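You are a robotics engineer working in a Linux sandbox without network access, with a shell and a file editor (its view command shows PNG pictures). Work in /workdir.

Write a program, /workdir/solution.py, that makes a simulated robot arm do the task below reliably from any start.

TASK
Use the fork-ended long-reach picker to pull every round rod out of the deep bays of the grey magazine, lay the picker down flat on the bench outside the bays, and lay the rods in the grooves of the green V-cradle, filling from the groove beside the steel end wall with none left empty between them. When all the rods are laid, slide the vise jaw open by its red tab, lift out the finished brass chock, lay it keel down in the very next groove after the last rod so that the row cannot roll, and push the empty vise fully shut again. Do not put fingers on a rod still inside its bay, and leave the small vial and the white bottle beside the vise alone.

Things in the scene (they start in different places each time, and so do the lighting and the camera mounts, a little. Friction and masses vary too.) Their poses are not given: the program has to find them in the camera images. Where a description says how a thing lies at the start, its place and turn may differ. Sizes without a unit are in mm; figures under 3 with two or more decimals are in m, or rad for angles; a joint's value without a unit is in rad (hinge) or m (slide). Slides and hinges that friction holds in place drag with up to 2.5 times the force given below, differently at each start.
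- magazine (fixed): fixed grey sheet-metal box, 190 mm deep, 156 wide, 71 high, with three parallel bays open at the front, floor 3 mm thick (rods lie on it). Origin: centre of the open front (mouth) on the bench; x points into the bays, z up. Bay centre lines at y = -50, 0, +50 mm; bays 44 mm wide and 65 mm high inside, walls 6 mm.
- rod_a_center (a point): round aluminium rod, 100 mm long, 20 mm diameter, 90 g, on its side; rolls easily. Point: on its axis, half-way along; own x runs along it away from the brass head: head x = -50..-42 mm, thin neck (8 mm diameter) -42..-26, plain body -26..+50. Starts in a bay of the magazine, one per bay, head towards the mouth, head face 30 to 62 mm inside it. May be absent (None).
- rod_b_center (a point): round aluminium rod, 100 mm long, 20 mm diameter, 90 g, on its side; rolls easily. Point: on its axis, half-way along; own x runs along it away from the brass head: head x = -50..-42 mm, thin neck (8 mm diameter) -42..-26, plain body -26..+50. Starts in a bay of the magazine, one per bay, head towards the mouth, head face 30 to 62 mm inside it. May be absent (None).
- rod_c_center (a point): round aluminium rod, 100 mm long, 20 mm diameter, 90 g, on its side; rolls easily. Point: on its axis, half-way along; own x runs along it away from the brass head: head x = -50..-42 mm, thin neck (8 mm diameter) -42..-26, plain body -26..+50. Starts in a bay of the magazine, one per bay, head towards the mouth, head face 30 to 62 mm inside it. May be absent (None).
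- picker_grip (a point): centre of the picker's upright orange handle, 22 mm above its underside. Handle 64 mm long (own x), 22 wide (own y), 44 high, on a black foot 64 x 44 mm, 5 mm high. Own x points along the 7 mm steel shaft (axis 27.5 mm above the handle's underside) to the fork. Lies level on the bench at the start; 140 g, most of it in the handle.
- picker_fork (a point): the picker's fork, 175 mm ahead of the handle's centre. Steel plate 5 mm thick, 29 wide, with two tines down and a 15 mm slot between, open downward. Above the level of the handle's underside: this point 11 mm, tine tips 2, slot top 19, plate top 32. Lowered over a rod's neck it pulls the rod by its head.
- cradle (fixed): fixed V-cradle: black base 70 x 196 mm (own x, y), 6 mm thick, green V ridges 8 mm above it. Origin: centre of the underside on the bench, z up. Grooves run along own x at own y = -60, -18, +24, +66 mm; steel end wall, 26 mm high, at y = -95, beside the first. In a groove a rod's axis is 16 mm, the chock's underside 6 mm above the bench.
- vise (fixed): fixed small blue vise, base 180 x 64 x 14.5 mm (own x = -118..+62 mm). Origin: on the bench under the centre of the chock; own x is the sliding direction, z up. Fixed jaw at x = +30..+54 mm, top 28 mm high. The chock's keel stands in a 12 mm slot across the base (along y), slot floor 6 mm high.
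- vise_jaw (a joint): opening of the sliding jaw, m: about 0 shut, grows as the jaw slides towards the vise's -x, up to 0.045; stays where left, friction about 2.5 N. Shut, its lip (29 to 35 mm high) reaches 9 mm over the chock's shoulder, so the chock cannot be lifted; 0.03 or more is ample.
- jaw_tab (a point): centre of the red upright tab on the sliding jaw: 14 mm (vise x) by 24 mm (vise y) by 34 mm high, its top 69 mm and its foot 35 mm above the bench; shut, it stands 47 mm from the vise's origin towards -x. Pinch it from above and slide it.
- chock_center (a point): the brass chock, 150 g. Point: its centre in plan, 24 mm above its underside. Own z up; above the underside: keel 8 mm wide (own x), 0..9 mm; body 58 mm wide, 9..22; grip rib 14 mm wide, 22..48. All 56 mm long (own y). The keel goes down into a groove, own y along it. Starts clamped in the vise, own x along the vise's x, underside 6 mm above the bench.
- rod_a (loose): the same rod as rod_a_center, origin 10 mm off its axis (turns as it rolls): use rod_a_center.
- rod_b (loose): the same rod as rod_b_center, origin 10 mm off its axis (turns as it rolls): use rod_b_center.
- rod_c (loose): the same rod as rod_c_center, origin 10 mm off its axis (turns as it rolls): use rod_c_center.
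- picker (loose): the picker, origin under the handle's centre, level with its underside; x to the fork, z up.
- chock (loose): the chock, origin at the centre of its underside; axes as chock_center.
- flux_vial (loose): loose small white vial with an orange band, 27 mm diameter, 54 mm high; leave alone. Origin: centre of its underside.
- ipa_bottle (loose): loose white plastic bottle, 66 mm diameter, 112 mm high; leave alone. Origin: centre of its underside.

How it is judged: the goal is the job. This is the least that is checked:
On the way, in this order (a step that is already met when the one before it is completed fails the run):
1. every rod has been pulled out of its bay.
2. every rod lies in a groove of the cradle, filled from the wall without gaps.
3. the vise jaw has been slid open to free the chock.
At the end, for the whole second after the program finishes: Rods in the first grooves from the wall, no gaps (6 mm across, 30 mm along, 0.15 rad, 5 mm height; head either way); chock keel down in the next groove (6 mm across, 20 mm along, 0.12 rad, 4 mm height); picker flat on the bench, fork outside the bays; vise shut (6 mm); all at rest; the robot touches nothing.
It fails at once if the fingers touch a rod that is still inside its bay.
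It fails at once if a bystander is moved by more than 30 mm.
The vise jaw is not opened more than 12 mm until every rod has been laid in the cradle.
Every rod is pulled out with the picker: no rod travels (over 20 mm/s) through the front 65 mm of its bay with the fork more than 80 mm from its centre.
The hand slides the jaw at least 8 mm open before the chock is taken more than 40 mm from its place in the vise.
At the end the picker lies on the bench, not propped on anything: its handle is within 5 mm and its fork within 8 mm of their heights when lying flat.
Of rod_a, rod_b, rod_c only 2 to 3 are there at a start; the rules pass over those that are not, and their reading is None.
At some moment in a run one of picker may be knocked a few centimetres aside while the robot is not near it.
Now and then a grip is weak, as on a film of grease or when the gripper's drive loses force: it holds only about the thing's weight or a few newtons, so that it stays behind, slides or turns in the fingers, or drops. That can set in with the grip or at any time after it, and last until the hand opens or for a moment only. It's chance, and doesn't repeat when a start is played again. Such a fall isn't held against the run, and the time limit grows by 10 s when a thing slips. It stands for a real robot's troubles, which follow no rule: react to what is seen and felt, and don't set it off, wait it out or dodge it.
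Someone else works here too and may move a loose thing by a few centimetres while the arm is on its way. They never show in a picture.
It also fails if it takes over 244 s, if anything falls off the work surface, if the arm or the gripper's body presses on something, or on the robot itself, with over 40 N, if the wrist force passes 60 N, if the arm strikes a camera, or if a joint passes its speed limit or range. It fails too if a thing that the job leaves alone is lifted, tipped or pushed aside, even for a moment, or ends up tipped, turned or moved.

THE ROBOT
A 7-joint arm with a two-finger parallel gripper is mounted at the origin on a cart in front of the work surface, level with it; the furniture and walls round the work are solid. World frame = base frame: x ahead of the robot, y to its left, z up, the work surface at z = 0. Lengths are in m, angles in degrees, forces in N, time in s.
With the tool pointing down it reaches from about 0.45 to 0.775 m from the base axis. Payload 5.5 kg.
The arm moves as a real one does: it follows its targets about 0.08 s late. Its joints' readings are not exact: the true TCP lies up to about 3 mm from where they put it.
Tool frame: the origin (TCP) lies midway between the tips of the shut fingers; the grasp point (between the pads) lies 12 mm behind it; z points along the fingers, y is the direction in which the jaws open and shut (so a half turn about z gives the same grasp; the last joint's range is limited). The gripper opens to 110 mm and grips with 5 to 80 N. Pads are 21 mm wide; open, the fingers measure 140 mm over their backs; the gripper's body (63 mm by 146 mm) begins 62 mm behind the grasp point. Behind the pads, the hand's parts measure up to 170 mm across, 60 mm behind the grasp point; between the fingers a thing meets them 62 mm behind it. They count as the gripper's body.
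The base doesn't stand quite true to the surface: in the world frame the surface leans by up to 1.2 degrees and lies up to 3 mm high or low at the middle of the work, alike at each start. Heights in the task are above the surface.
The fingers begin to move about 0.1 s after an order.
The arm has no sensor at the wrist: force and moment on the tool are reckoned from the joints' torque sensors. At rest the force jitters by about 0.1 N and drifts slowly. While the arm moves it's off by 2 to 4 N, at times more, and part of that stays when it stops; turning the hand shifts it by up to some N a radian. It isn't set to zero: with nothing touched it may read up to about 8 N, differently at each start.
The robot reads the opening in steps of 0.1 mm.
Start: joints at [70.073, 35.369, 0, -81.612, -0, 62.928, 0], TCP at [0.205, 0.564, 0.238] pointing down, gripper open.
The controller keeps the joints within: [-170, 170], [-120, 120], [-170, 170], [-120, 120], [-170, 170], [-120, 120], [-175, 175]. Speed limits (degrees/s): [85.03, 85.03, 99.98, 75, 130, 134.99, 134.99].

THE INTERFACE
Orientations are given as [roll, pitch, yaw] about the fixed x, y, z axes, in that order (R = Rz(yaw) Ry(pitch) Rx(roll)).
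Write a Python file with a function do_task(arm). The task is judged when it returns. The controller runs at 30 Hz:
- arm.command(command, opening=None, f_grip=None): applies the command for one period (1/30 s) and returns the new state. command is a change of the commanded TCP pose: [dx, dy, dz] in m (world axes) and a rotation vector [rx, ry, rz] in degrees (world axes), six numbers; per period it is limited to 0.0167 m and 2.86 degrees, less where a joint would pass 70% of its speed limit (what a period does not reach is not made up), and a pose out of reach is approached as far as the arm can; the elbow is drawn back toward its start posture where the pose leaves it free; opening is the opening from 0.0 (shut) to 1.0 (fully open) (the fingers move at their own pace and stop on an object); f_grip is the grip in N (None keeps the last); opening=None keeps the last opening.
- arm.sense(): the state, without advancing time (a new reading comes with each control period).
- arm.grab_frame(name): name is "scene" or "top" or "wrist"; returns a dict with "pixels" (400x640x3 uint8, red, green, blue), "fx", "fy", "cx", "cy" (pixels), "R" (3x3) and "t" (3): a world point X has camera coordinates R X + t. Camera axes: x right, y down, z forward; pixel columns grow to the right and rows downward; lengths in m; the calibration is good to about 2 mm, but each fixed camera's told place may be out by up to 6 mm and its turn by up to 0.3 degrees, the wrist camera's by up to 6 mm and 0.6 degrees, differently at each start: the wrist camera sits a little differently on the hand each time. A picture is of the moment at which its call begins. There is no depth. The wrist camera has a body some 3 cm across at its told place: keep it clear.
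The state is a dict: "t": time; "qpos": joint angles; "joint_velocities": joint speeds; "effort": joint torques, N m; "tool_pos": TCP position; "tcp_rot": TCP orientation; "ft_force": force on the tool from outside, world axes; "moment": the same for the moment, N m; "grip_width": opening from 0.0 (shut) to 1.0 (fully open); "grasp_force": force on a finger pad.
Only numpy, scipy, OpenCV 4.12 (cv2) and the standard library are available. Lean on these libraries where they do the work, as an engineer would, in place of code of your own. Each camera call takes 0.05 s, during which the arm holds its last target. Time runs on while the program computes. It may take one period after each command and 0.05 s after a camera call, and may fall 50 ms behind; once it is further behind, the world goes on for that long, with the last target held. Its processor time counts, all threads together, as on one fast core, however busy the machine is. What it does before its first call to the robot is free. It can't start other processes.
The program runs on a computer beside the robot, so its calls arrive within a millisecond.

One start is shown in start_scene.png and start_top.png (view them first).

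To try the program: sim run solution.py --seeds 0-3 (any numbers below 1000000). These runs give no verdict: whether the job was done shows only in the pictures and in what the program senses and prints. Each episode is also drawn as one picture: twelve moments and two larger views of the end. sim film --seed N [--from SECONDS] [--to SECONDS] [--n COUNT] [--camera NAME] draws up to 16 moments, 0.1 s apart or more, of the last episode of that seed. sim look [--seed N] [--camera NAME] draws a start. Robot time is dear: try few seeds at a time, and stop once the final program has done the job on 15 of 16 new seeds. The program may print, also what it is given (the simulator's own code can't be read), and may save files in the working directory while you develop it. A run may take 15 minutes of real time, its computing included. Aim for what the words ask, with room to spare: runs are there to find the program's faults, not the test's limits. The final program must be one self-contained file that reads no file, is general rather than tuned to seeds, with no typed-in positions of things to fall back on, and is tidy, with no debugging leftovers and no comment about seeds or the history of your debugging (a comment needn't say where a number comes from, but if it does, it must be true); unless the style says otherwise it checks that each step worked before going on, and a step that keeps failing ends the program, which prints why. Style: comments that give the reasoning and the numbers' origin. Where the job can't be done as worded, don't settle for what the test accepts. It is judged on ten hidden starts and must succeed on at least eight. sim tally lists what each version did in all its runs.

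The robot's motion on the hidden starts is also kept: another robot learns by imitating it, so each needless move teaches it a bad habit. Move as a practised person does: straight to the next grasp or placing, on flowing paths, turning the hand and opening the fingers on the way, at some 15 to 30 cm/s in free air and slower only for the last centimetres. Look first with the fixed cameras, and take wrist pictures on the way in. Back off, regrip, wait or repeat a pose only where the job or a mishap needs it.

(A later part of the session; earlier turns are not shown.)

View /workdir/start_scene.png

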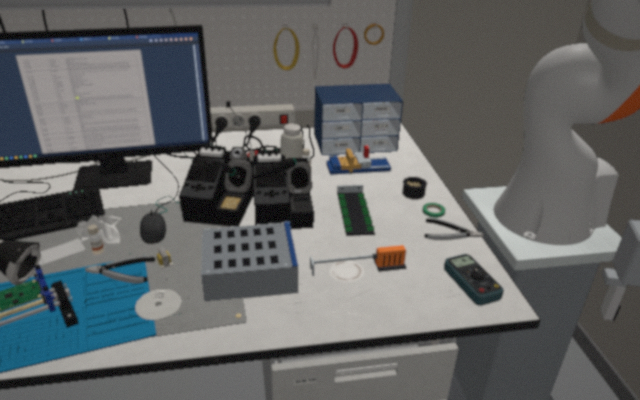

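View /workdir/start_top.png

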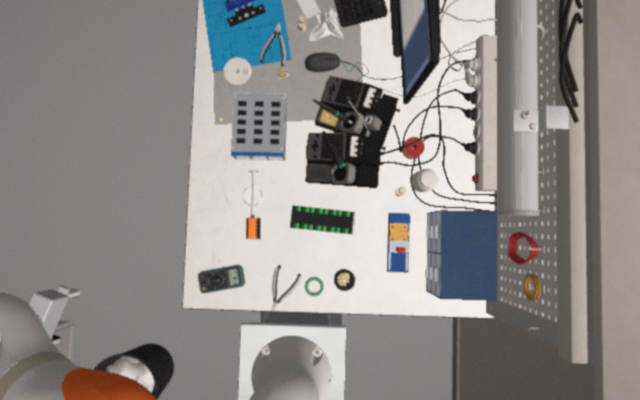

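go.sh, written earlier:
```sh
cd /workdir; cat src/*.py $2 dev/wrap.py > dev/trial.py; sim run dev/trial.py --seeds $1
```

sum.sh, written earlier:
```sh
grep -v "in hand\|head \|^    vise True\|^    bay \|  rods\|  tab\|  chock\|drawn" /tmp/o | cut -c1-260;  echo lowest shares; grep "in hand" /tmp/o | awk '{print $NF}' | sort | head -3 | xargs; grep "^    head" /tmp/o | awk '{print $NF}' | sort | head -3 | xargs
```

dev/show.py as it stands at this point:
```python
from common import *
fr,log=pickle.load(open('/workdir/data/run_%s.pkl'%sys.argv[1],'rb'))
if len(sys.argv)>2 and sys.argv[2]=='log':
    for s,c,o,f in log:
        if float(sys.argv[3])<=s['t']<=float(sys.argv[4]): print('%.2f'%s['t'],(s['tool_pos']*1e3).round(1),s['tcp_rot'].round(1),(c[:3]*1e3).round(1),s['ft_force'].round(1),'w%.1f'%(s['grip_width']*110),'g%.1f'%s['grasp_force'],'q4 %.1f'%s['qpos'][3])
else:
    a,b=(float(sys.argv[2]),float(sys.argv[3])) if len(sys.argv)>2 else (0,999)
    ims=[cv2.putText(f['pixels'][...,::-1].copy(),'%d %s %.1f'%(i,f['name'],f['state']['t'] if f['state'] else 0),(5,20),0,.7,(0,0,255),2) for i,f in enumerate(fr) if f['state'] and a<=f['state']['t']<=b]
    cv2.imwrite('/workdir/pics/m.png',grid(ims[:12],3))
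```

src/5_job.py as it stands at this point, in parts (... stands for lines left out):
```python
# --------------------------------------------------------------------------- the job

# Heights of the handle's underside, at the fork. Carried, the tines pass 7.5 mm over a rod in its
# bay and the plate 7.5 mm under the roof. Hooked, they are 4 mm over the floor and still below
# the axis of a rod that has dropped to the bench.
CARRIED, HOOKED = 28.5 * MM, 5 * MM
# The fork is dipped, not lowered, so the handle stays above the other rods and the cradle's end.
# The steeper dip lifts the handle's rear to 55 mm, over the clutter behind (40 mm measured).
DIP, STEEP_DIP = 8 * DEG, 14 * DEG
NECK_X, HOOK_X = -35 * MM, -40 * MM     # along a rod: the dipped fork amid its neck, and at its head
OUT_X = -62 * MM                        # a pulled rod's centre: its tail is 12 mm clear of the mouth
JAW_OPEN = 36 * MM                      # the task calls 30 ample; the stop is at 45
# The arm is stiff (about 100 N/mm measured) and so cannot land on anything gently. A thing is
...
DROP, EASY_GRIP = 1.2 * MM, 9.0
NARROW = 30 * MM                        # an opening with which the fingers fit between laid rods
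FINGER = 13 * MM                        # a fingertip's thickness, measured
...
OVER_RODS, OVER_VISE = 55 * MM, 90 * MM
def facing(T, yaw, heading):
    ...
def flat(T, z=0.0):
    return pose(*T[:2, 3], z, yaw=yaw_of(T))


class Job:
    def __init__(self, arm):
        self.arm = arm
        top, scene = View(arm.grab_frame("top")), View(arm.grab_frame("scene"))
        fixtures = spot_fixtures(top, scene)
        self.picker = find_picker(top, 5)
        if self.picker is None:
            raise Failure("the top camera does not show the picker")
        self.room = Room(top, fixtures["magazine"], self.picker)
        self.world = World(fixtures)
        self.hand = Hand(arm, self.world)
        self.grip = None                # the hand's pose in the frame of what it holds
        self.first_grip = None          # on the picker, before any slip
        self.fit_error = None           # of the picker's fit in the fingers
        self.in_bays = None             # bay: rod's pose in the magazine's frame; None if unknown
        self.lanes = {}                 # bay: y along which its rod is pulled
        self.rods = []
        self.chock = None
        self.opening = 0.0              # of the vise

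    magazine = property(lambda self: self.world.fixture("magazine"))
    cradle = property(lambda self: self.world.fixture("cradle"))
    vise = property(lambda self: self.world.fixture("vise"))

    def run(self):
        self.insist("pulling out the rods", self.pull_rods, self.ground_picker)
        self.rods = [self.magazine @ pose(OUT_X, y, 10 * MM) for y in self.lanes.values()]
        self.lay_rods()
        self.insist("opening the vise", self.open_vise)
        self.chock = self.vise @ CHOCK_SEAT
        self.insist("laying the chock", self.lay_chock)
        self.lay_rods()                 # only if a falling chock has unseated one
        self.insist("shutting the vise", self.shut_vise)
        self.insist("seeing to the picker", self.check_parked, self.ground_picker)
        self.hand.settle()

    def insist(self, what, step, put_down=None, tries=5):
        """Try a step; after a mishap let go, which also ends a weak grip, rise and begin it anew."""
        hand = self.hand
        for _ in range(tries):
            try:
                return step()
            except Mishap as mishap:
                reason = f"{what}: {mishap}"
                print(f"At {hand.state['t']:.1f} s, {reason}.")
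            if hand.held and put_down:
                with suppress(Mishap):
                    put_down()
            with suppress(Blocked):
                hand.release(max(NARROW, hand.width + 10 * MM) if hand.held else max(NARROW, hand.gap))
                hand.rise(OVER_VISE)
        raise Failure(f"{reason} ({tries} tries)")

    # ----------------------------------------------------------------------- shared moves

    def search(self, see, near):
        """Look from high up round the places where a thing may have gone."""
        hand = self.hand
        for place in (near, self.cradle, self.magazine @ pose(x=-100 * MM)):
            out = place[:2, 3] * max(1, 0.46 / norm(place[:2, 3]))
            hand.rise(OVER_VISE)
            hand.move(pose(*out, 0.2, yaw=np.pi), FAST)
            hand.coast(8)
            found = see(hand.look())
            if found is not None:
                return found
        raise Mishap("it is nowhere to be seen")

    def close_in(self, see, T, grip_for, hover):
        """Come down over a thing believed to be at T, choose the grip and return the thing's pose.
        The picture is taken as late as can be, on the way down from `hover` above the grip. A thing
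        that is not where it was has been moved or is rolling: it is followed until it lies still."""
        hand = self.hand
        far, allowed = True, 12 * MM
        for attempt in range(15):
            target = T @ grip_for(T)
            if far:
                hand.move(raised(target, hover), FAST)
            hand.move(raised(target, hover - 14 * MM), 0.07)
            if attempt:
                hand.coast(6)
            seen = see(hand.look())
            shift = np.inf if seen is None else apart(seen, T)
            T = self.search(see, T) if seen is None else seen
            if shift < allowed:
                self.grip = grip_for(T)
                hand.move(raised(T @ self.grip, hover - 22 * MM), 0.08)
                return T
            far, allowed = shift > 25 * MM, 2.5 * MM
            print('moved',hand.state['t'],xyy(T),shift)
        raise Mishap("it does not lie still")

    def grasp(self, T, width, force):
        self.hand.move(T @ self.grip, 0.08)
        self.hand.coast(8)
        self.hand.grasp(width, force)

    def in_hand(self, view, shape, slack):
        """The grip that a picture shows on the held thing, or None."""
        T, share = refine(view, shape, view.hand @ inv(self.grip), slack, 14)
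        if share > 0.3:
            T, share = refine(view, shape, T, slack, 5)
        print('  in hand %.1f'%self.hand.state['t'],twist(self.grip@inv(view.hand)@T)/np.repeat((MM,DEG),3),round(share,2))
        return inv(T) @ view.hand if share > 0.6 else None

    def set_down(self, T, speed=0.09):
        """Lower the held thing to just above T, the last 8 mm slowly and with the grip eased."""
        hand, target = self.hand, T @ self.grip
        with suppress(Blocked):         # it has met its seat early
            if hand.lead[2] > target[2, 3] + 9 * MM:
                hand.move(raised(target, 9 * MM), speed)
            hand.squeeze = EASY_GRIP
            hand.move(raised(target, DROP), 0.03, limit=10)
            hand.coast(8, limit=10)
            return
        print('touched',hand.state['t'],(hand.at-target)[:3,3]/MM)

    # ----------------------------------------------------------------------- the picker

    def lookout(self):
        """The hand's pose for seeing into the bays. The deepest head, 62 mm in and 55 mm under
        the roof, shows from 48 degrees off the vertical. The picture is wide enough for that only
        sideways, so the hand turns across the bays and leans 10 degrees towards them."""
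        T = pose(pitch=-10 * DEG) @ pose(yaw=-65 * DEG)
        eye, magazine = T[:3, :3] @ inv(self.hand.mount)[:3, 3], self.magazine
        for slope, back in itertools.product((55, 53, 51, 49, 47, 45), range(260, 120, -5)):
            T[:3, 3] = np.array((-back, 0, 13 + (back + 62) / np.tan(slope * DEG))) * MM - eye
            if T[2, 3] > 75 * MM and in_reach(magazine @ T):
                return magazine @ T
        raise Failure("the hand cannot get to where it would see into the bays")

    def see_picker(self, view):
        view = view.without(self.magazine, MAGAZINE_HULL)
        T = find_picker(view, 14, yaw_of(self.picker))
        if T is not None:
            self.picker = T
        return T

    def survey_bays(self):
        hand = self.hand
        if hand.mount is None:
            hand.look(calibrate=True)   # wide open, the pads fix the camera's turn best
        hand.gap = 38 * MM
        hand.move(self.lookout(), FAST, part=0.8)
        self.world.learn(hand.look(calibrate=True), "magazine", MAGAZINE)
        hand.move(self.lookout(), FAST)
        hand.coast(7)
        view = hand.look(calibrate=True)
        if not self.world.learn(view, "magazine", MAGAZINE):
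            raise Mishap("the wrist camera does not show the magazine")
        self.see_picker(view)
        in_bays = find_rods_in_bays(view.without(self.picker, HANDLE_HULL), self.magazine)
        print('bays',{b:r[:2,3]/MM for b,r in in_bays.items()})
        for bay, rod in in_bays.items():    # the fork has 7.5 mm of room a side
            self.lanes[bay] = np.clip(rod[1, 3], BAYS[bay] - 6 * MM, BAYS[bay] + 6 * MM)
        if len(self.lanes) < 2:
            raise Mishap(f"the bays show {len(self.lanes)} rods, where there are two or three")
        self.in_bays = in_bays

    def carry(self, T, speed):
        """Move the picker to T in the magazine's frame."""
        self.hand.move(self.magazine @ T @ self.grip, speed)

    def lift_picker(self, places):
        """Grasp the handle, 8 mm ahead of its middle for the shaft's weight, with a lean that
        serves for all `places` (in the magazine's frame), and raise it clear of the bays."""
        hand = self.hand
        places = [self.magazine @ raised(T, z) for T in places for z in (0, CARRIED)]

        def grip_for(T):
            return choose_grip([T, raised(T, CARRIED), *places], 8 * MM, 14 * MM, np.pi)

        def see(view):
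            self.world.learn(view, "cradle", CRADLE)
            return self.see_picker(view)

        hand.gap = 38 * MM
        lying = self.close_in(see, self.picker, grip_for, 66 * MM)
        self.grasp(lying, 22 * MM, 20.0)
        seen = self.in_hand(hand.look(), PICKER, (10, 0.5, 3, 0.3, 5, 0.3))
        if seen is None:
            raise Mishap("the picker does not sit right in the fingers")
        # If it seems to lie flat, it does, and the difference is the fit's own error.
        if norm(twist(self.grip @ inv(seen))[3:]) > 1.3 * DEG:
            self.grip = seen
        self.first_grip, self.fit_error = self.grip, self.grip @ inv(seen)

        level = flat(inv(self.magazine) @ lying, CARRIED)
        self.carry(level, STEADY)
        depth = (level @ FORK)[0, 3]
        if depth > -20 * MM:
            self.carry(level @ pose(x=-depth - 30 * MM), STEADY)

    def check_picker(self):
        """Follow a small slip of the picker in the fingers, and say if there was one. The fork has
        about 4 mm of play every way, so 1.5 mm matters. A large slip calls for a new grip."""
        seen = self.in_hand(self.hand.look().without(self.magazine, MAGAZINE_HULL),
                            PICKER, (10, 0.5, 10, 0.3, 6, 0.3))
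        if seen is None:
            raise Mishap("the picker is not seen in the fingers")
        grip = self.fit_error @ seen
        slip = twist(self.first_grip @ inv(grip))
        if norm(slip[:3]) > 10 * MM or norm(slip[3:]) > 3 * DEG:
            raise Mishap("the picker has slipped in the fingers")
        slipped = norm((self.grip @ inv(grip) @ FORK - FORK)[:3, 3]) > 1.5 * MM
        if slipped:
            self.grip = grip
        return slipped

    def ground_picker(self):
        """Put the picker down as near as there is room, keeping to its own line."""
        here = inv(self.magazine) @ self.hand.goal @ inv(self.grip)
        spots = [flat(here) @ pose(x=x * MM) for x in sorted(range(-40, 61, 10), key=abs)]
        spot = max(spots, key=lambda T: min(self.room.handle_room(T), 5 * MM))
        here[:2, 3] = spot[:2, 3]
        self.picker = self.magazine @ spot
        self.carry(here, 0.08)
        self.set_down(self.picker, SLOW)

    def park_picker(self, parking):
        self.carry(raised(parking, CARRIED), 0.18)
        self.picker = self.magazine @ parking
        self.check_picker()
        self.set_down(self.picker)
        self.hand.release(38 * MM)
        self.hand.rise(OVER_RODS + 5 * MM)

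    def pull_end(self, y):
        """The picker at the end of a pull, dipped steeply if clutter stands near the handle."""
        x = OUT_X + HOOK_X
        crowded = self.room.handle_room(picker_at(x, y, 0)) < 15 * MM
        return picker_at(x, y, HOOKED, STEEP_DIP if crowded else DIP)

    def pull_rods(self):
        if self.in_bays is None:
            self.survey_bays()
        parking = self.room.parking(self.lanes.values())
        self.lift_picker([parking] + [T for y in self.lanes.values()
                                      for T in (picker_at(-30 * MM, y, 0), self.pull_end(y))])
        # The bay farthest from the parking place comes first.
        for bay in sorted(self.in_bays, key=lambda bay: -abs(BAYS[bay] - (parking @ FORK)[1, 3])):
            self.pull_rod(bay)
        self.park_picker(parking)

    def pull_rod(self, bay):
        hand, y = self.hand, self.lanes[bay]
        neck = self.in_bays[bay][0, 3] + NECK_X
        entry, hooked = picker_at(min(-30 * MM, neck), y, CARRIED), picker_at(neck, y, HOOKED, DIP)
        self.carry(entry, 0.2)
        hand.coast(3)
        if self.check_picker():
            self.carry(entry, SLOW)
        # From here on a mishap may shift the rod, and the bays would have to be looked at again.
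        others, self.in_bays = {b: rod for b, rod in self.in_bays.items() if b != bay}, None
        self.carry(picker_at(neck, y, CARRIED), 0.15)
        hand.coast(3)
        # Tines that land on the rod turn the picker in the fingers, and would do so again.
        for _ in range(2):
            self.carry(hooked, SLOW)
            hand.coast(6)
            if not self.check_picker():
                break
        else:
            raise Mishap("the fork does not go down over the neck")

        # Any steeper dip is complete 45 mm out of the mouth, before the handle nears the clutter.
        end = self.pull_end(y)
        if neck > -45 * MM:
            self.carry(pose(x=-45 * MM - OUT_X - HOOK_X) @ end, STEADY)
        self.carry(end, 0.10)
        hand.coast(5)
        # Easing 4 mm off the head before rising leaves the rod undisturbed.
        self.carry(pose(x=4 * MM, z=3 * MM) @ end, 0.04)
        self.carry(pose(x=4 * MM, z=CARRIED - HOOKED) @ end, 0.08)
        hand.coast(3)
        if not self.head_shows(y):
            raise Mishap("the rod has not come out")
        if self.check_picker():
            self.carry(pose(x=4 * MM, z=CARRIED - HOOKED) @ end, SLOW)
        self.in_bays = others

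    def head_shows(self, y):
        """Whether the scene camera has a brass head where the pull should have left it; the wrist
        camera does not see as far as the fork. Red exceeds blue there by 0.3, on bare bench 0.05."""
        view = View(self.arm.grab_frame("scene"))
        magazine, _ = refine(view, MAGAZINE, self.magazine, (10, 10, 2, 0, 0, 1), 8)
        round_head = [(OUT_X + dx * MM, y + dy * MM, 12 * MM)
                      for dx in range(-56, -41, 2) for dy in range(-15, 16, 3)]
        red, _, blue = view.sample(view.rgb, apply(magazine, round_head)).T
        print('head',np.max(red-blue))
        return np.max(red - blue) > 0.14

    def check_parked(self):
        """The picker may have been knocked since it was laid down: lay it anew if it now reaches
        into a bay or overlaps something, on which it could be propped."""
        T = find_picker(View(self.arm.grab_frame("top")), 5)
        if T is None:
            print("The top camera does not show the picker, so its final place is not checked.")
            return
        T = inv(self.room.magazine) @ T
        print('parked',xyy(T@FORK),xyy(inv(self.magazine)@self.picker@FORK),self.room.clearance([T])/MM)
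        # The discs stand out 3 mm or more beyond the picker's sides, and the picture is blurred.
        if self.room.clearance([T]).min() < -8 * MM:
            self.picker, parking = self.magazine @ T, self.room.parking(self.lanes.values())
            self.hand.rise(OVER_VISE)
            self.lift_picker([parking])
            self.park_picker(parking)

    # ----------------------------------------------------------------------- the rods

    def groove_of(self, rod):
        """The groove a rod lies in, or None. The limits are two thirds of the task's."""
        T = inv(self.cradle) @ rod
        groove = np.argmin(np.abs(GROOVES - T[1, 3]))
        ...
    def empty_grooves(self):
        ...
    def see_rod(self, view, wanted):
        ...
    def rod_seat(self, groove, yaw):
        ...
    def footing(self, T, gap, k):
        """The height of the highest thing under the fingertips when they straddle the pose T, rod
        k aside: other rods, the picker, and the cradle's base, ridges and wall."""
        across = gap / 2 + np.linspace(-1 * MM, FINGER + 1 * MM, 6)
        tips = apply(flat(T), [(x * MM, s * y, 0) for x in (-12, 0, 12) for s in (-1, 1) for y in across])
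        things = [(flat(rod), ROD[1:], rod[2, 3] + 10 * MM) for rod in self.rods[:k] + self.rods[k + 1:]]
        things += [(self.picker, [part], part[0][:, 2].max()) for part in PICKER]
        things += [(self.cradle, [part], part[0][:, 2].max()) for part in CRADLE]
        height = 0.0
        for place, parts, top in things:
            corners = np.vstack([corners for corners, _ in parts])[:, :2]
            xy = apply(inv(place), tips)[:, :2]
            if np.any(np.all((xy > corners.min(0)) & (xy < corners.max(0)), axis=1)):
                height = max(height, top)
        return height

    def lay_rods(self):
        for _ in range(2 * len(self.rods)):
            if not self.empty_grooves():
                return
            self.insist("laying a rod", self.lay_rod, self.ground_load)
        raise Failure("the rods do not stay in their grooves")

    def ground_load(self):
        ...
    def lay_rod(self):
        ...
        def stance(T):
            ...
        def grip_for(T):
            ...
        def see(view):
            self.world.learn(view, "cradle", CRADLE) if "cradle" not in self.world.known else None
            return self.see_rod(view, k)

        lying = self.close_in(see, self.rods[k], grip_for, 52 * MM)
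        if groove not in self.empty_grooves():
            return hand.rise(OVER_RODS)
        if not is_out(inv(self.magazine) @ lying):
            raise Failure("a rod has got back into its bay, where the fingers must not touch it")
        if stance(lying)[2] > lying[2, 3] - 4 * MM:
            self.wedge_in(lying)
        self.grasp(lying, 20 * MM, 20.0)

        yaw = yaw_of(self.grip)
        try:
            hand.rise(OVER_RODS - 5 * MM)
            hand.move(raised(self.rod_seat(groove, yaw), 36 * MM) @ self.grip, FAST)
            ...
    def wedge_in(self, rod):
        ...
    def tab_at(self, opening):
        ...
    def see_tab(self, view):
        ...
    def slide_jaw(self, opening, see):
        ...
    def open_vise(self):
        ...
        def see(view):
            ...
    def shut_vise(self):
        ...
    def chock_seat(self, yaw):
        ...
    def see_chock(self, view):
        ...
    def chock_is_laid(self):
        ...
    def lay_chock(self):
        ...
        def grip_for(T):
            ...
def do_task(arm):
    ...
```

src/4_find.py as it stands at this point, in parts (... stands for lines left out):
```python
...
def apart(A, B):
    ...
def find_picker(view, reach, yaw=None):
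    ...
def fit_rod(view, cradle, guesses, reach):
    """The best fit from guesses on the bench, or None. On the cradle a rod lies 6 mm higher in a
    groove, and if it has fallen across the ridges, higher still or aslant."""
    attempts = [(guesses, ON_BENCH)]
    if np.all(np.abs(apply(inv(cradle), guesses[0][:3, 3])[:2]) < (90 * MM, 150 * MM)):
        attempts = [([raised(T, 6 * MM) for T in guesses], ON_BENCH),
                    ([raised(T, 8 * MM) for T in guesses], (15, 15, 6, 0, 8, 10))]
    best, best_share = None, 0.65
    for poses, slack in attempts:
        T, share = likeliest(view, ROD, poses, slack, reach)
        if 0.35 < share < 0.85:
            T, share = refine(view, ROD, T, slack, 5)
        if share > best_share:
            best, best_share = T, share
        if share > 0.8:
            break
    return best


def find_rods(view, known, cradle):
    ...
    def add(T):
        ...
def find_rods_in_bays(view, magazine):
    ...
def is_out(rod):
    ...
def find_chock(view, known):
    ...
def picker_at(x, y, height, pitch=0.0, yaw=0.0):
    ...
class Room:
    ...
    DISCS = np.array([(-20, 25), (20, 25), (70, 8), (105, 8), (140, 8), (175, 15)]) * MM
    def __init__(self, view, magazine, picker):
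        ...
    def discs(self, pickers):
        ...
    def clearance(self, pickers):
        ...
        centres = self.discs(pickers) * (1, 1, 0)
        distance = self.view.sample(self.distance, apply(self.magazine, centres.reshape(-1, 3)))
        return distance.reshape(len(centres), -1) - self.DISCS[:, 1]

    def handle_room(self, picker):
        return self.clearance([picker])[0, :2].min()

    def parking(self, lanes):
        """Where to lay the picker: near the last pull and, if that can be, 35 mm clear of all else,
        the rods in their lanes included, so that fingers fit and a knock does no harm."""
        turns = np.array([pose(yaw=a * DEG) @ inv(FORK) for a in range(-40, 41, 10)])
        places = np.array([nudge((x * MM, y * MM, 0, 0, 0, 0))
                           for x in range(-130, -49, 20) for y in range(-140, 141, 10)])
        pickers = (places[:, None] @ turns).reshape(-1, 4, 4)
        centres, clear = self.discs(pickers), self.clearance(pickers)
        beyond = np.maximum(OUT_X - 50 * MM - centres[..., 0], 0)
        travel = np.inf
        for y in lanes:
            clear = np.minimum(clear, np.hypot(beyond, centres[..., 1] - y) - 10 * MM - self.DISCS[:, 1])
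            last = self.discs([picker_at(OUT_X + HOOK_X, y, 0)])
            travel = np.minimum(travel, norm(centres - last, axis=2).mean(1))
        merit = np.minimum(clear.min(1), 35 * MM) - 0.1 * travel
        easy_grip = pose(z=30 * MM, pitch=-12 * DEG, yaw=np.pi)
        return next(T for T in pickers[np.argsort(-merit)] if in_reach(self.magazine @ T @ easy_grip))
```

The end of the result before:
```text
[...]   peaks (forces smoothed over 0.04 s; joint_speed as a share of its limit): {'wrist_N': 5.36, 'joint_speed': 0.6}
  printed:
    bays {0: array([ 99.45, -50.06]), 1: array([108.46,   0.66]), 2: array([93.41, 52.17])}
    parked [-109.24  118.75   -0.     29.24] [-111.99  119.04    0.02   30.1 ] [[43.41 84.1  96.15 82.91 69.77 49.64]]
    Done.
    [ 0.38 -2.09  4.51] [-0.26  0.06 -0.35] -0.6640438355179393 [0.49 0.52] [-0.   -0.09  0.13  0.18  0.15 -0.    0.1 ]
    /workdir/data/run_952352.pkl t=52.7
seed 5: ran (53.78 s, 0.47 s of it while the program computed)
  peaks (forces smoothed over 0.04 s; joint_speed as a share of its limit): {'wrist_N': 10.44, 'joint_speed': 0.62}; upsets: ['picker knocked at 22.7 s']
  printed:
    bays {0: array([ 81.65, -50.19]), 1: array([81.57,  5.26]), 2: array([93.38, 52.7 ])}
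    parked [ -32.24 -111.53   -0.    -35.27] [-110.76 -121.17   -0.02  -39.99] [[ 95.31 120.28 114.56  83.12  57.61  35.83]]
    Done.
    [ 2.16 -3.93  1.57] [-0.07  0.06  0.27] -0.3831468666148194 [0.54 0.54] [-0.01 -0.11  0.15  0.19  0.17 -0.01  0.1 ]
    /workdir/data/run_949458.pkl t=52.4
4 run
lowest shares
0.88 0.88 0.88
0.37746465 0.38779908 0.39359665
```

```bash
cd /workdir; cat > dev/ends.py <<'E'
import re,cv2,numpy as np
L=re.findall(r'seed (\d+) drawn, picture: (\S+)',open('/tmp/o').read())
ims=[]
for s,p in L:
    im=cv2.imread(p);a=cv2.resize(im[800:1040,740:1040],None,fx=2,fy=2,interpolation=2);ims.append(cv2.putText(a,s,(5,25),0,.9,(0,0,255),2))
n=min(4,len(ims));ims+=[ims[0]*0]*(-len(ims)%n)
cv2.imwrite('/workdir/pics/m.png',np.vstack([np.hstack(ims[i:i+n]) for i in range(0,len(ims),n)]))
E
python3 dev/ends.py; grep "  rods\|  tab\|  chock\|^seed" /tmp/o | cut -c1-200
```

View /workdir/pics/m.png

```text
seed 1: ran (42.81 s, 0.11 s of it while the program computed)
      rods 17.4 0 set() [-61.  -50.7  10.    0.1] [-61.4  -4.   10.   -0.2]
      rods 21.5 0 {1} [ -3.3 -60.2  16.1   0.2] [-62.5  -3.9   9.9  -0.2]
      rods 22.8 1 {0} [ -3.3 -60.2  16.1   0.2] [-61.3  -3.8   9.9  -0.1]
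      rods 27.0 1 set() [ -3.2 -59.8  16.1  -0.4] [ -3.8 -18.1  16.1   0.3]
      tab 3.075560436804223 [-0.21 -1.85] 1.0
      tab 36.54373482130334 [-0.17 -1.47] 1.0
      chock 31.8 [0.31 2.72 0.14 0.25 0.21 0.28]
      chock 36.5 [-0.19  0.06 -0.19  0.33  0.5  -0.18]
      rods 36.5 0 set() [ -3.2 -60.   15.8  -0. ] [ -3.7 -17.6  15.8  -0.3]
      tab 36.63119669684838 [-0.08 -1.78] 1.0
      tab 0.1496599493090861 [-0.03 -1.63] 1.0
seed 3: ran (53.03 s, 0.33 s of it while the program computed)
      rods 21.6 0 set() [-60.3 -46.4  10.    4. ] [-61.4  -3.4  10.   -0.1] [-60.9  50.7  10.   -0.2]
      rods 25.7 0 {1, 2} [ -2.6 -60.3  16.    0.1] [-62.3  -3.3  10.    0. ] [-62.   50.7  10.   -0.1]
      rods 27.2 1 {0} [ -2.6 -60.3  16.    0.1] [-61.6  -3.2  10.   -0. ] [-61.6  51.3  10.   -0.1]
      rods 31.5 1 {2} [ -2.7 -60.4  16.1  -0.5] [ -3.2 -18.   16.1   0.3] [-61.8  51.3  10.   -0.1]
      rods 33.1 2 {0, 1} [ -2.7 -60.4  16.1  -0.5] [ -3.2 -18.   16.1   0.3] [-61.7  51.1  10.   -0.1]
      rods 37.5 2 set() [ -2.9 -61.3  14.4  -1.2] [ -3.2 -17.8  16.1  -0.2] [-3.1 24.  16.1  0.3]
      tab 2.2085184302262224 [-0.59 -2.81] 1.0
      tab 36.68875516188151 [-0.4 -2.3] 1.0
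      chock 42.2 [ 0.96  3.26  0.76  0.2   0.03 -0.41]
      chock 46.8 [-0.05 -0.24 -0.76  0.06  0.17 -0.29]
      rods 46.8 0 set() [ -2.6 -60.9  15.8   0.1] [ -3.7 -18.7  14.2  -0.1] [-3.2 24.3 15.8 -0.2]
      tab 36.83988709152024 [-0.38 -2.75] 1.0
      tab 0.16749793319158213 [-0.29 -2.29] 1.0
seed 4: ran (54.08 s, 0.46 s of it while the program computed)
      rods 21.9 0 set() [-61.6 -51.7  10.   -0. ] [-61.5   0.   10.   -0.2] [-61.4  51.8  10.   -0.2]
      rods 26.2 0 {1, 2} [ -2.6 -60.4  16.1   0.1] [-63.1  -0.6   9.9  -0. ] [-63.1  51.2   9.9  -0. ]
      rods 27.8 1 {0} [ -2.6 -60.4  16.1   0.1] [-62.2   0.4   9.9  -0.2] [-62.6  52.8   9.9  -0.1]
      rods 32.2 1 {2} [ -2.2 -60.3  16.1  -0.4] [ -3.3 -17.9  16.1   0.3] [-62.9  52.7   9.9  -0.1]
      rods 33.8 2 {0, 1} [ -2.2 -60.3  16.1  -0.4] [ -3.3 -17.9  16.1   0.3] [-62.8  52.6   9.9  -0.1]
      rods 38.2 2 set() [ -2.3 -61.2  14.6  -1.1] [ -3.3 -17.7  16.1  -0.1] [-2.2 23.9 16.1  0.1]
      tab 2.8340944047560575 [-0.25 -1.85] 1.0
      tab 36.5317830374413 [-0.06 -1.49] 1.0
      chock 43.0 [ 0.64  6.3   0.43 -0.03  0.22  0.04]
      chock 47.7 [ 0.05 -0.17 -0.55  0.02  0.08 -0.24]
      rods 47.7 0 set() [ -2.3 -61.   15.3   0.1] [ -3.3 -18.1  15.9   0.4] [-2.4 24.1 15.9 -0.2]
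      tab 36.63830164778546 [-0.08 -1.73] 1.0
      tab -0.1691560254779706 [-0.08 -1.68] 1.0
seed 5: ran (53.78 s, 0.47 s of it while the program computed)
      rods 20.8 0 set() [-60.9 -51.1  10.    0.1] [-61.   -0.5  10.   -4. ] [-61.4  53.5  10.    0.2]
      rods 25.2 0 {1, 2} [ -1.9 -60.3  16.1   0.3] [-62.   -1.1  10.   -4. ] [-62.6  52.9  10.    0.3]
      rods 26.9 1 {0} [ -1.9 -60.3  16.1   0.3] [-61.2   0.   10.   -4.1] [-62.3  54.3  10.    0.1]
      rods 31.4 1 {2} [ -1.8 -60.4  16.1  -0.3] [ -2.4 -17.3  14.3   0.5] [-62.5  54.2   9.9   0.1]
      rods 33.2 2 {0, 1} [ -1.8 -60.4  16.1  -0.3] [ -2.4 -17.3  14.3   0.5] [-62.4  54.    9.9   0.1]
      rods 37.8 2 set() [ -1.8 -60.6  16.1   0.2] [ -2.3 -17.5  16.1  -0.5] [-3.3 24.  16.1  0.1]
      tab 1.3804218603641198 [-0.25 -2.47] 1.0
      tab 36.438993676873295 [-0.02 -2.18] 1.0
      chock 42.7 [ 0.64  1.61  0.73  0.16  0.11 -0.2 ]
      chock 47.4 [-0.07 -0.17 -0.72 -0.01  0.15 -0.4 ]
      rods 47.4 0 set() [ -1.8 -60.4  15.9   0.1] [ -2.3 -17.7  15.9   0.2] [-3.4 24.4 15.9 -0.3]
      tab 36.584099678028544 [-0.05 -2.35] 1.0
      tab 0.2832178575526284 [-0.02 -2.17] 1.0
seed 1 drawn, picture: /workdir/pics/film_32_1.png
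seed 3 drawn, picture: /workdir/pics/film_32_3.png
seed 4 drawn, picture: /workdir/pics/film_32_4.png
seed 5 drawn, picture: /workdir/pics/film_32_5.png
```

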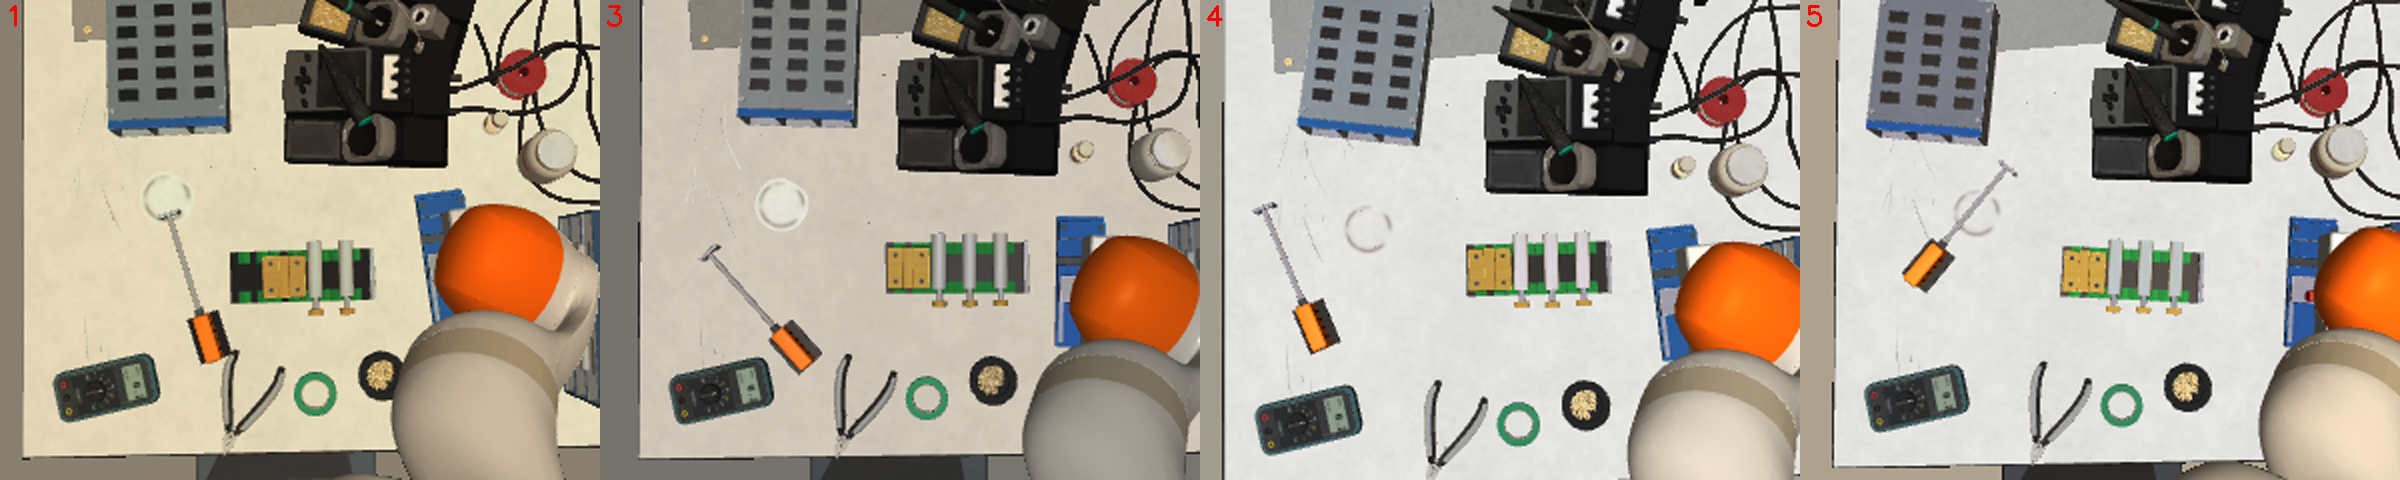

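```bash
cd /workdir; python3 - <<'E'
p='src/5_job.py';s=open(p).read()
s=s.replace('''        self.room = Room(top, fixtures["magazine"], self.picker)
''','''        self.room = Room(top, fixtures["magazine"], self.picker)
        # What a fixed camera shows is placed relative to the magazine, so that its error cancels.
        self.anchors = {"top": fixtures["magazine"],
                        "scene": refine(scene, MAGAZINE, fixtures["magazine"], (10, 10, 2, 0, 0, 1), 10)[0]}
''')
s=s.replace('''    def search(self, see, near):''','''    def fixed_view(self, name):
        view = View(self.arm.grab_frame(name))
        view.cam = view.told @ self.anchors[name] @ inv(self.magazine)
        return view

    def search(self, see, near):''')
s=s.replace('''        view = View(self.arm.grab_frame("scene"))
        magazine, _ = refine(view, MAGAZINE, self.magazine, (10, 10, 2, 0, 0, 1), 8)
''','''        view = self.fixed_view("scene")
''').replace("apply(magazine, round_head)","apply(self.magazine, round_head)")
a=s.index("    def check_parked");b=s.index("    # ----------------------------------------------------------------------- the rods")
s=s[:a]+'''    def track_picker(self, *cameras):
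        """Find the parked picker, which may have been knocked, with the first camera that can."""
        for name in cameras:
            T = find_picker(self.fixed_view(name), 6, yaw_of(self.picker))
            print('track',name,T is not None and xyy(inv(self.magazine)@T@FORK),xyy(inv(self.magazine)@self.picker@FORK))
            if T is not None:
                self.picker = T
                return
        print("No fixed camera shows the picker; it is taken to lie where it was last seen.")

    def picker_crowds(self, rod):
        """Whether the picker lies over a rod or where the fingers would go down beside it."""
        line = np.array([(x, 0, 0) for x in range(-32, 178, 10)]) * MM
        half_width = np.where(line[:, 0] < 40 * MM, 22, np.where(line[:, 0] > 160 * MM, 15, 4)) * MM
        x, y, _ = np.abs(apply(inv(rod) @ self.picker, line)).T - half_width
        return np.any((x < 52 * MM) & (y < 11 * MM) | (x < 28 * MM) & (y < NARROW / 2 + FINGER + 3 * MM))

    def move_picker_aside(self):
        parking = self.room.parking([inv(self.magazine) @ rod for rod in self.rods])
        self.hand.rise(OVER_VISE)
        self.lift_picker([parking])
        self.park_picker(parking)

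    def check_parked(self):
        """Lay the picker anew if a knock has put it into a bay or over something that could prop
        it. The discs stand out 3 mm beyond its sides and the picture is blurred, hence the 8 mm."""
        self.track_picker("top", "scene")
        if self.room.clearance([inv(self.magazine) @ self.picker]).min() < -8 * MM:
            self.move_picker_aside()

'''+s[b:]
s=s.replace('''        self.chock = self.vise @ CHOCK_SEAT
''','''        self.insist("seeing to the picker", self.check_parked, self.ground_picker)
        self.chock = self.vise @ CHOCK_SEAT
''')
s=s.replace('''        self.rods = [self.magazine @ pose(OUT_X, y, 10 * MM) for y in self.lanes.values()]
        self.lay_rods()''','''        self.lay_rods()''')
s=s.replace('''        parking = self.room.parking(self.lanes.values())
        self.lift_picker([parking] + ''','''        pulled = [pose(OUT_X, y, 10 * MM) for y in self.lanes.values()]
        self.rods = [self.magazine @ T for T in pulled]
        parking = self.room.parking(pulled)
        self.lift_picker([parking] + ''')
s=s.replace('''        things += [(self.picker, [part], part[0][:, 2].max()) for part in PICKER]
''','').replace("other rods, the picker, and the cradle's","the other rods and the cradle's")
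s=s.replace('''            self.world.learn(view, "cradle", CRADLE) if "cradle" not in self.world.known else None
''','''            picker = Outline(view.without(self.magazine, MAGAZINE_HULL), PICKER, view.cam @ self.picker, 6)
            print('  picker share',len(picker.points),picker.best_shift())
            if len(picker.points) < 30 or picker.best_shift()[1] < 0.7:
                self.track_picker("scene", "top")
''')
s=s.replace('''        if stance(lying)[2] >''','''        if self.picker_crowds(lying):
            return self.insist("moving the picker aside", self.move_picker_aside, self.ground_picker)
        if stance(lying)[2] >''')
s=s.replace("hand.move(raised(self.rod_seat(groove, yaw), 36 * MM) @ self.grip, FAST)","hand.move(raised(self.rod_seat(groove, yaw), 41 * MM) @ self.grip, FAST)")
s=s.replace("for _ in range(2 * len(self.rods)):\n            if not self.empty_grooves():","for _ in range(3 * len(self.rods)):\n            if not self.empty_grooves():")
open(p,'w').write(s)

p='src/4_find.py';s=open(p).read()
s=s.replace("def parking(self, lanes):","def parking(self, rods):").replace("the rods in their lanes included","the rods included")
a=s.index("        beyond = np.maximum");b=s.index("        merit =")
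s=s[:a]+'''        travel = np.inf
        for rod in rods:
            along, across, _ = np.moveaxis(np.abs(apply(inv(rod), centres)), -1, 0)
            gap = np.hypot(np.maximum(along - 50 * MM, 0), across) - 10 * MM - self.DISCS[:, 1]
            clear = np.minimum(clear, gap)
            last = self.discs([picker_at(OUT_X + HOOK_X, rod[1, 3], 0)])
            travel = np.minimum(travel, norm(centres - last, axis=2).mean(1))
'''+s[b:]
s=s.replace('''        if share > best_share:
            best, best_share = T, share
''','''        if share > best_share:
            best, best_share = T, share + 0.1   # the freer fit has to be clearly better
''')
open(p,'w').write(s)
E
cat > dev/inj.py <<'E'

import random as _rn, os as _os
_rn.seed(_os.urandom(8))
_PLAN={'picker':_rn.uniform(.3,9),'rod':_rn.uniform(.4,1.8),'chock':_rn.uniform(.5,1.9)}
_I={'at':None}
_g=Hand.grasp
def _grasp(self,width,force):
    _g(self,width,force)
    kind='picker' if width>.021 else 'rod' if width>.019 else 'chock' if force>20 else None
    if kind in _PLAN: d=_PLAN.pop(kind);_I.update(at=self.state['t']+d,w=width);print('INJECT',kind,round(d,2),round(_I['at'],2))
Hand.grasp=_grasp
def INJECT(s,c,o,f):
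    if _I['at'] and _I['at']<s.st['t']<_I['at']+.25: o=(_I['w']+.002)/.11
    return c,o,f
E
sh dev/go.sh 6-9 dev/inj.py > /tmp/o; sh dev/sum.sh; python3 dev/ends.py
```

View /workdir/pics/m.png

```text
seed 6: ran (113.8 s, 0.65 s of it while the program computed)
  peaks (forces smoothed over 0.04 s; joint_speed as a share of its limit): {'wrist_N': 39.83, 'joint_speed': 0.53}; upsets: ['picker knocked at 44.7 s']
  printed:
    bays {0: array([111.97, -49.59]), 1: array([102.  ,  -2.66]), 2: array([79.21, 52.66])}
    INJECT picker 2.11 8.48
    At 8.6 s, pulling out the rods: the fork does not go down over the neck.
    touched 8.9667 [ 2.11 -0.11 22.58]
    bays {0: array([111.63, -50.53]), 1: array([101.98,  -2.77]), 2: array([79.23, 52.71])}
    At 20.1 s, pulling out the rods: the rod has not come out.
    bays {0: array([ 92.83, -48.9 ]), 1: array([102.29,  -2.8 ]), 2: array([79.6 , 52.74])}
      picker share 62 (array([-3,  3]), np.float64(0.9604652975836108))
    INJECT rod 1.57 45.35
    At 45.8 s, laying a rod: it slipped out of the fingers.
    At 46.2 s, laying a rod: the hand met 26 N.
      picker share 98 (array([-1,  0]), np.float64(0.05481776807989378))
    track scene [-109.79  191.42    0.03   45.09] [-92.99 140.27   0.03  40.3 ]
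    touched 51.65 [-0.19 -0.02 17.78]
    At 52.1 s, laying a rod: the rod does not lie in its groove.
      picker share 0 (array([0., 0.]), 0.0)
    track scene [-109.74  191.42    0.03   45.07] [-110.15  191.47    0.03   45.13]
    moved 52.9667 [429.43 -81.39  16.    -4.87] 0.021012606805536047
      picker share 0 (array([0., 0.]), 0.0)
    track scene [-109.8   191.44    0.03   45.11] [-109.74  191.42    0.03   45.07]
      picker share 84 (array([-5, -2]), np.float64(0.8907716008169311))
      picker share 0 (array([0., 0.]), 0.0)
    track scene [-109.75  191.35    0.03   45.07] [-110.1   191.46    0.03   45.14]
    wedge 62.325 [ 0.   -0.01 15.18]
    wedge 63.2583 [ 0.17 -0.21 15.18]
    wedge 64.1917 [ 0.34 -0.34 15.18]
    wedge 65.125 [ 0.5  -0.49 15.17]
    wedge 66.0583 [ 0.67 -0.62 15.16]
    wedge 67.025 [ 0.83 -0.78 15.12]
    wedge 67.9583 [ 1.06 -0.96 15.13]
    wedge 68.925 [ 1.24 -1.13 15.1 ]
    At 69.6 s, laying a rod: there is no room for the fingers beside the rod.
      picker share 0 (array([0., 0.]), 0.0)
    track scene [-109.81  191.5     0.03   45.12] [-109.75  191.35    0.03   45.07]
    wedge 72.4083 [-0.01 -0.02 15.17]
    wedge 73.3417 [ 0.17 -0.2  15.18]
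    wedge 74.275 [ 0.33 -0.33 15.17]
    wedge 75.2417 [ 0.5  -0.49 15.12]
    wedge 76.2083 [ 0.74 -0.68 15.1 ]
    wedge 77.1417 [ 0.98 -0.86 15.13]
    wedge 78.1083 [ 1.16 -1.03 15.09]
    wedge 79.0417 [ 1.4  -1.19 15.12]
    At 79.7 s, laying a rod: there is no room for the fingers beside the rod.
      picker share 0 (array([0., 0.]), 0.0)
    track scene [-109.73  191.5     0.03   45.12] [-109.81  191.5     0.03   45.12]
    wedge 82.875 [ 0.02 -0.07 12.76]
    wedge 83.8083 [ 0.32 -0.37 12.83]
    wedge 84.775 [ 0.54 -0.56 12.8 ]
    wedge 85.7417 [ 0.78 -0.77 12.79]
    wedge 86.7083 [ 1.03 -0.98 12.78]
    wedge 87.675 [ 1.28 -1.18 12.78]
    wedge 88.6417 [ 1.53 -1.37 12.76]
    wedge 89.6083 [ 1.78 -1.57 12.77]
    At 90.2 s, laying a rod: there is no room for the fingers beside the rod.
      picker share 0 (array([0., 0.]), 0.0)
    track scene [-109.78  191.43    0.03   45.08] [-109.73  191.5     0.03   45.12]
    wedge 93.4417 [ 0.01 -0.08 12.96]
    wedge 94.4083 [ 0.31 -0.4  12.98]
    wedge 95.375 [ 0.59 -0.62 12.98]
    wedge 96.3417 [ 0.86 -0.83 12.98]
    wedge 97.3083 [ 1.11 -1.02 12.98]
    wedge 98.275 [ 1.36 -1.23 12.97]
    wedge 99.2417 [ 1.61 -1.42 12.97]
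    wedge 100.2083 [ 1.86 -1.61 12.97]
    At 100.8 s, laying a rod: there is no room for the fingers beside the rod.
      picker share 0 (array([0., 0.]), 0.0)
    track scene [-109.75  191.5     0.03   45.1 ] [-109.78  191.43    0.03   45.08]
    wedge 104.0417 [ 0.   -0.07 12.95]
    wedge 105.0083 [ 0.3  -0.39 12.97]
    wedge 105.975 [ 0.57 -0.61 12.97]
    wedge 106.9417 [ 0.84 -0.81 12.98]
    wedge 107.9083 [ 1.08 -1.   12.97]
    wedge 108.875 [ 1.35 -1.2  12.97]
    wedge 109.8417 [ 1.58 -1.4  12.96]
    wedge 110.8083 [ 1.84 -1.58 12.96]
    At 111.4 s, laying a rod: there is no room for the fingers beside the rod.
    Stopped: laying a rod: there is no room for the fingers beside the rod (5 tries).
    /workdir/data/run_918896.pkl t=112.3
seed 7: ran (43.12 s, 0.27 s of it while the program computed)
  peaks (forces smoothed over 0.04 s; joint_speed as a share of its limit): {'wrist_N': 20.96, 'joint_speed': 0.55}; upsets: ['picker knocked at 30.9 s']
  printed:
    bays {0: array([ 89.34, -46.71]), 1: array([105.97,   0.35]), 2: array([87.46, 48.48])}
    INJECT picker 2.49 8.56
    At 10.5 s, pulling out the rods: the rod has not come out.
    touched 11.375 [ 1.01 -0.05 28.72]
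    bays {0: array([ 89.36, -47.24]), 1: array([105.97,   0.45])}
    moved 15.7083 [409.29 246.08   0.    -5.87] 0.02416507104446431
      picker share 73 (array([ 1, -1]), np.float64(0.9856221402344638))
    INJECT rod 1.45 31.4
    At 31.8 s, laying a rod: it slipped out of the fingers.
      picker share 61 (array([ 0, -1]), np.float64(0.03383493716599514))
    track scene [-171.29 -128.21   -0.01  -44.73] [-110. -120.    0.  -40.]
      picker share 0 (array([0., 0.]), 0.0)
    track scene [-171.34 -128.27   -0.02  -44.75] [-171.44 -128.18   -0.02  -44.62]
    Stopped: a rod has got back into its bay, where the fingers must not touch it.
    /workdir/data/run_923200.pkl t=41.7
seed 8: stopped at 29.49 s: the force at the wrist passed 60 N (29.49 s, 0.12 s of it while the program computed)
  peaks (forces smoothed over 0.04 s; joint_speed as a share of its limit): {'wrist_N': 74.52, 'joint_speed': 0.55}; upsets: ['picker was moved 16 mm at 2.1 s', 'picker knocked at 26.1 s']
  printed:
    bays {0: array([108.61, -50.16]), 2: array([85.13, 47.98])}
    INJECT picker 3.7 9.72
    At 10.4 s, pulling out the rods: the picker has slipped in the fingers.
    touched 11.3833 [ 1.01 -0.05 27.11]
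    bays {0: array([-50.7 , -51.66]), 2: array([85.1 , 48.13])}
      picker share 52 (array([-2,  1]), np.float64(0.5961007750951328))
    track scene [-121.79  129.42   -0.03   40.77] [-130.  110.    0.   40.]
    INJECT rod 1.78 29.08
seed 9: ran (80.76 s, 0.49 s of it while the program computed)
  peaks (forces smoothed over 0.04 s; joint_speed as a share of its limit): {'wrist_N': 17.0, 'joint_speed': 0.58}; upsets: ['picker was moved 22 mm at 2.4 s', 'picker knocked at 40.0 s']
  printed:
    bays {0: array([102.85, -47.18]), 1: array([80.39,  0.85]), 2: array([79.6 , 51.95])}
    INJECT picker 3.42 9.73
    At 10.2 s, pulling out the rods: it slipped out of the fingers.
    bays {1: array([80.64,  0.96]), 2: array([79.64, 52.07])}
      picker share 51 (array([0, 0]), np.float64(1.0))
    INJECT rod 0.91 28.62
    At 30.8 s, laying a rod: the rod does not lie in its groove.
      picker share 9 (array([0, 0]), np.float64(1.0))
    track scene [-129.84  107.41    0.02   40.12] [-129.92  110.04   -0.03   40.05]
    wedge 35.1583 [ 0.04 -0.08  4.84]
    wedge 36.125 [0.03 0.02 4.69]
    wedge 37.0917 [0.05 0.03 4.53]
    wedge 38.0583 [0.08 0.03 4.39]
    wedge 39.025 [0.11 0.03 4.25]
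    wedge 39.9917 [0.15 0.03 4.12]
    wedge 40.9583 [0.23 0.03 4.01]
    wedge 41.925 [0.25 0.02 3.89]
    At 42.6 s, laying a rod: there is no room for the fingers beside the rod.
      picker share 8 (array([0, 0]), np.float64(0.023761034011841042))
    track scene [-160.19   70.26    0.02   39.54] [-129.84  107.41    0.02   40.12]
    wedge 47.1583 [ 0.03 -0.08  4.64]
    wedge 48.125 [0.03 0.22 4.49]
    wedge 49.0917 [0.04 0.23 4.34]
    wedge 50.0583 [0.06 0.24 4.2 ]
    wedge 51.025 [0.1  0.24 4.07]
    wedge 51.9917 [0.13 0.23 3.94]
    wedge 52.9583 [0.15 0.22 3.85]
    wedge 53.925 [0.17 0.19 3.8 ]
    At 54.6 s, laying a rod: there is no room for the fingers beside the rod.
      picker share 0 (array([0., 0.]), 0.0)
    track scene [-160.18   70.42    0.02   39.62] [-160.19   70.26    0.02   39.54]
    wedge 59.1583 [ 0.02 -0.09  4.64]
    wedge 60.125 [0.02 0.24 4.49]
    wedge 61.0917 [0.04 0.24 4.34]
    wedge 62.0583 [0.06 0.24 4.2 ]
    wedge 63.025 [0.09 0.24 4.07]
    wedge 63.9917 [0.13 0.24 3.95]
    wedge 64.9583 [0.14 0.23 3.86]
    wedge 65.8917 [0.15 0.21 3.83]
    At 66.5 s, laying a rod: there is no room for the fingers beside the rod.
      picker share 0 (array([0., 0.]), 0.0)
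    track scene [-160.21   70.38    0.02   39.6 ] [-160.18   70.42    0.02   39.62]
    wedge 71.125 [ 0.03 -0.09  4.65]
    wedge 72.0917 [0.01 0.23 4.49]
    wedge 73.0583 [0.03 0.25 4.34]
    wedge 74.025 [0.05 0.25 4.2 ]
    wedge 74.9917 [0.09 0.24 4.08]
    wedge 75.9583 [0.12 0.25 3.96]
    wedge 76.925 [0.14 0.24 3.86]
    wedge 77.8583 [0.15 0.21 3.84]
    At 78.5 s, laying a rod: there is no room for the fingers beside the rod.
    Stopped: laying a rod: there is no room for the fingers beside the rod (5 tries).
    /workdir/data/run_951072.pkl t=79.4
4 run
lowest shares
0.18 0.67 0.68
-0.012449622 0.0076366663 0.1752814
```

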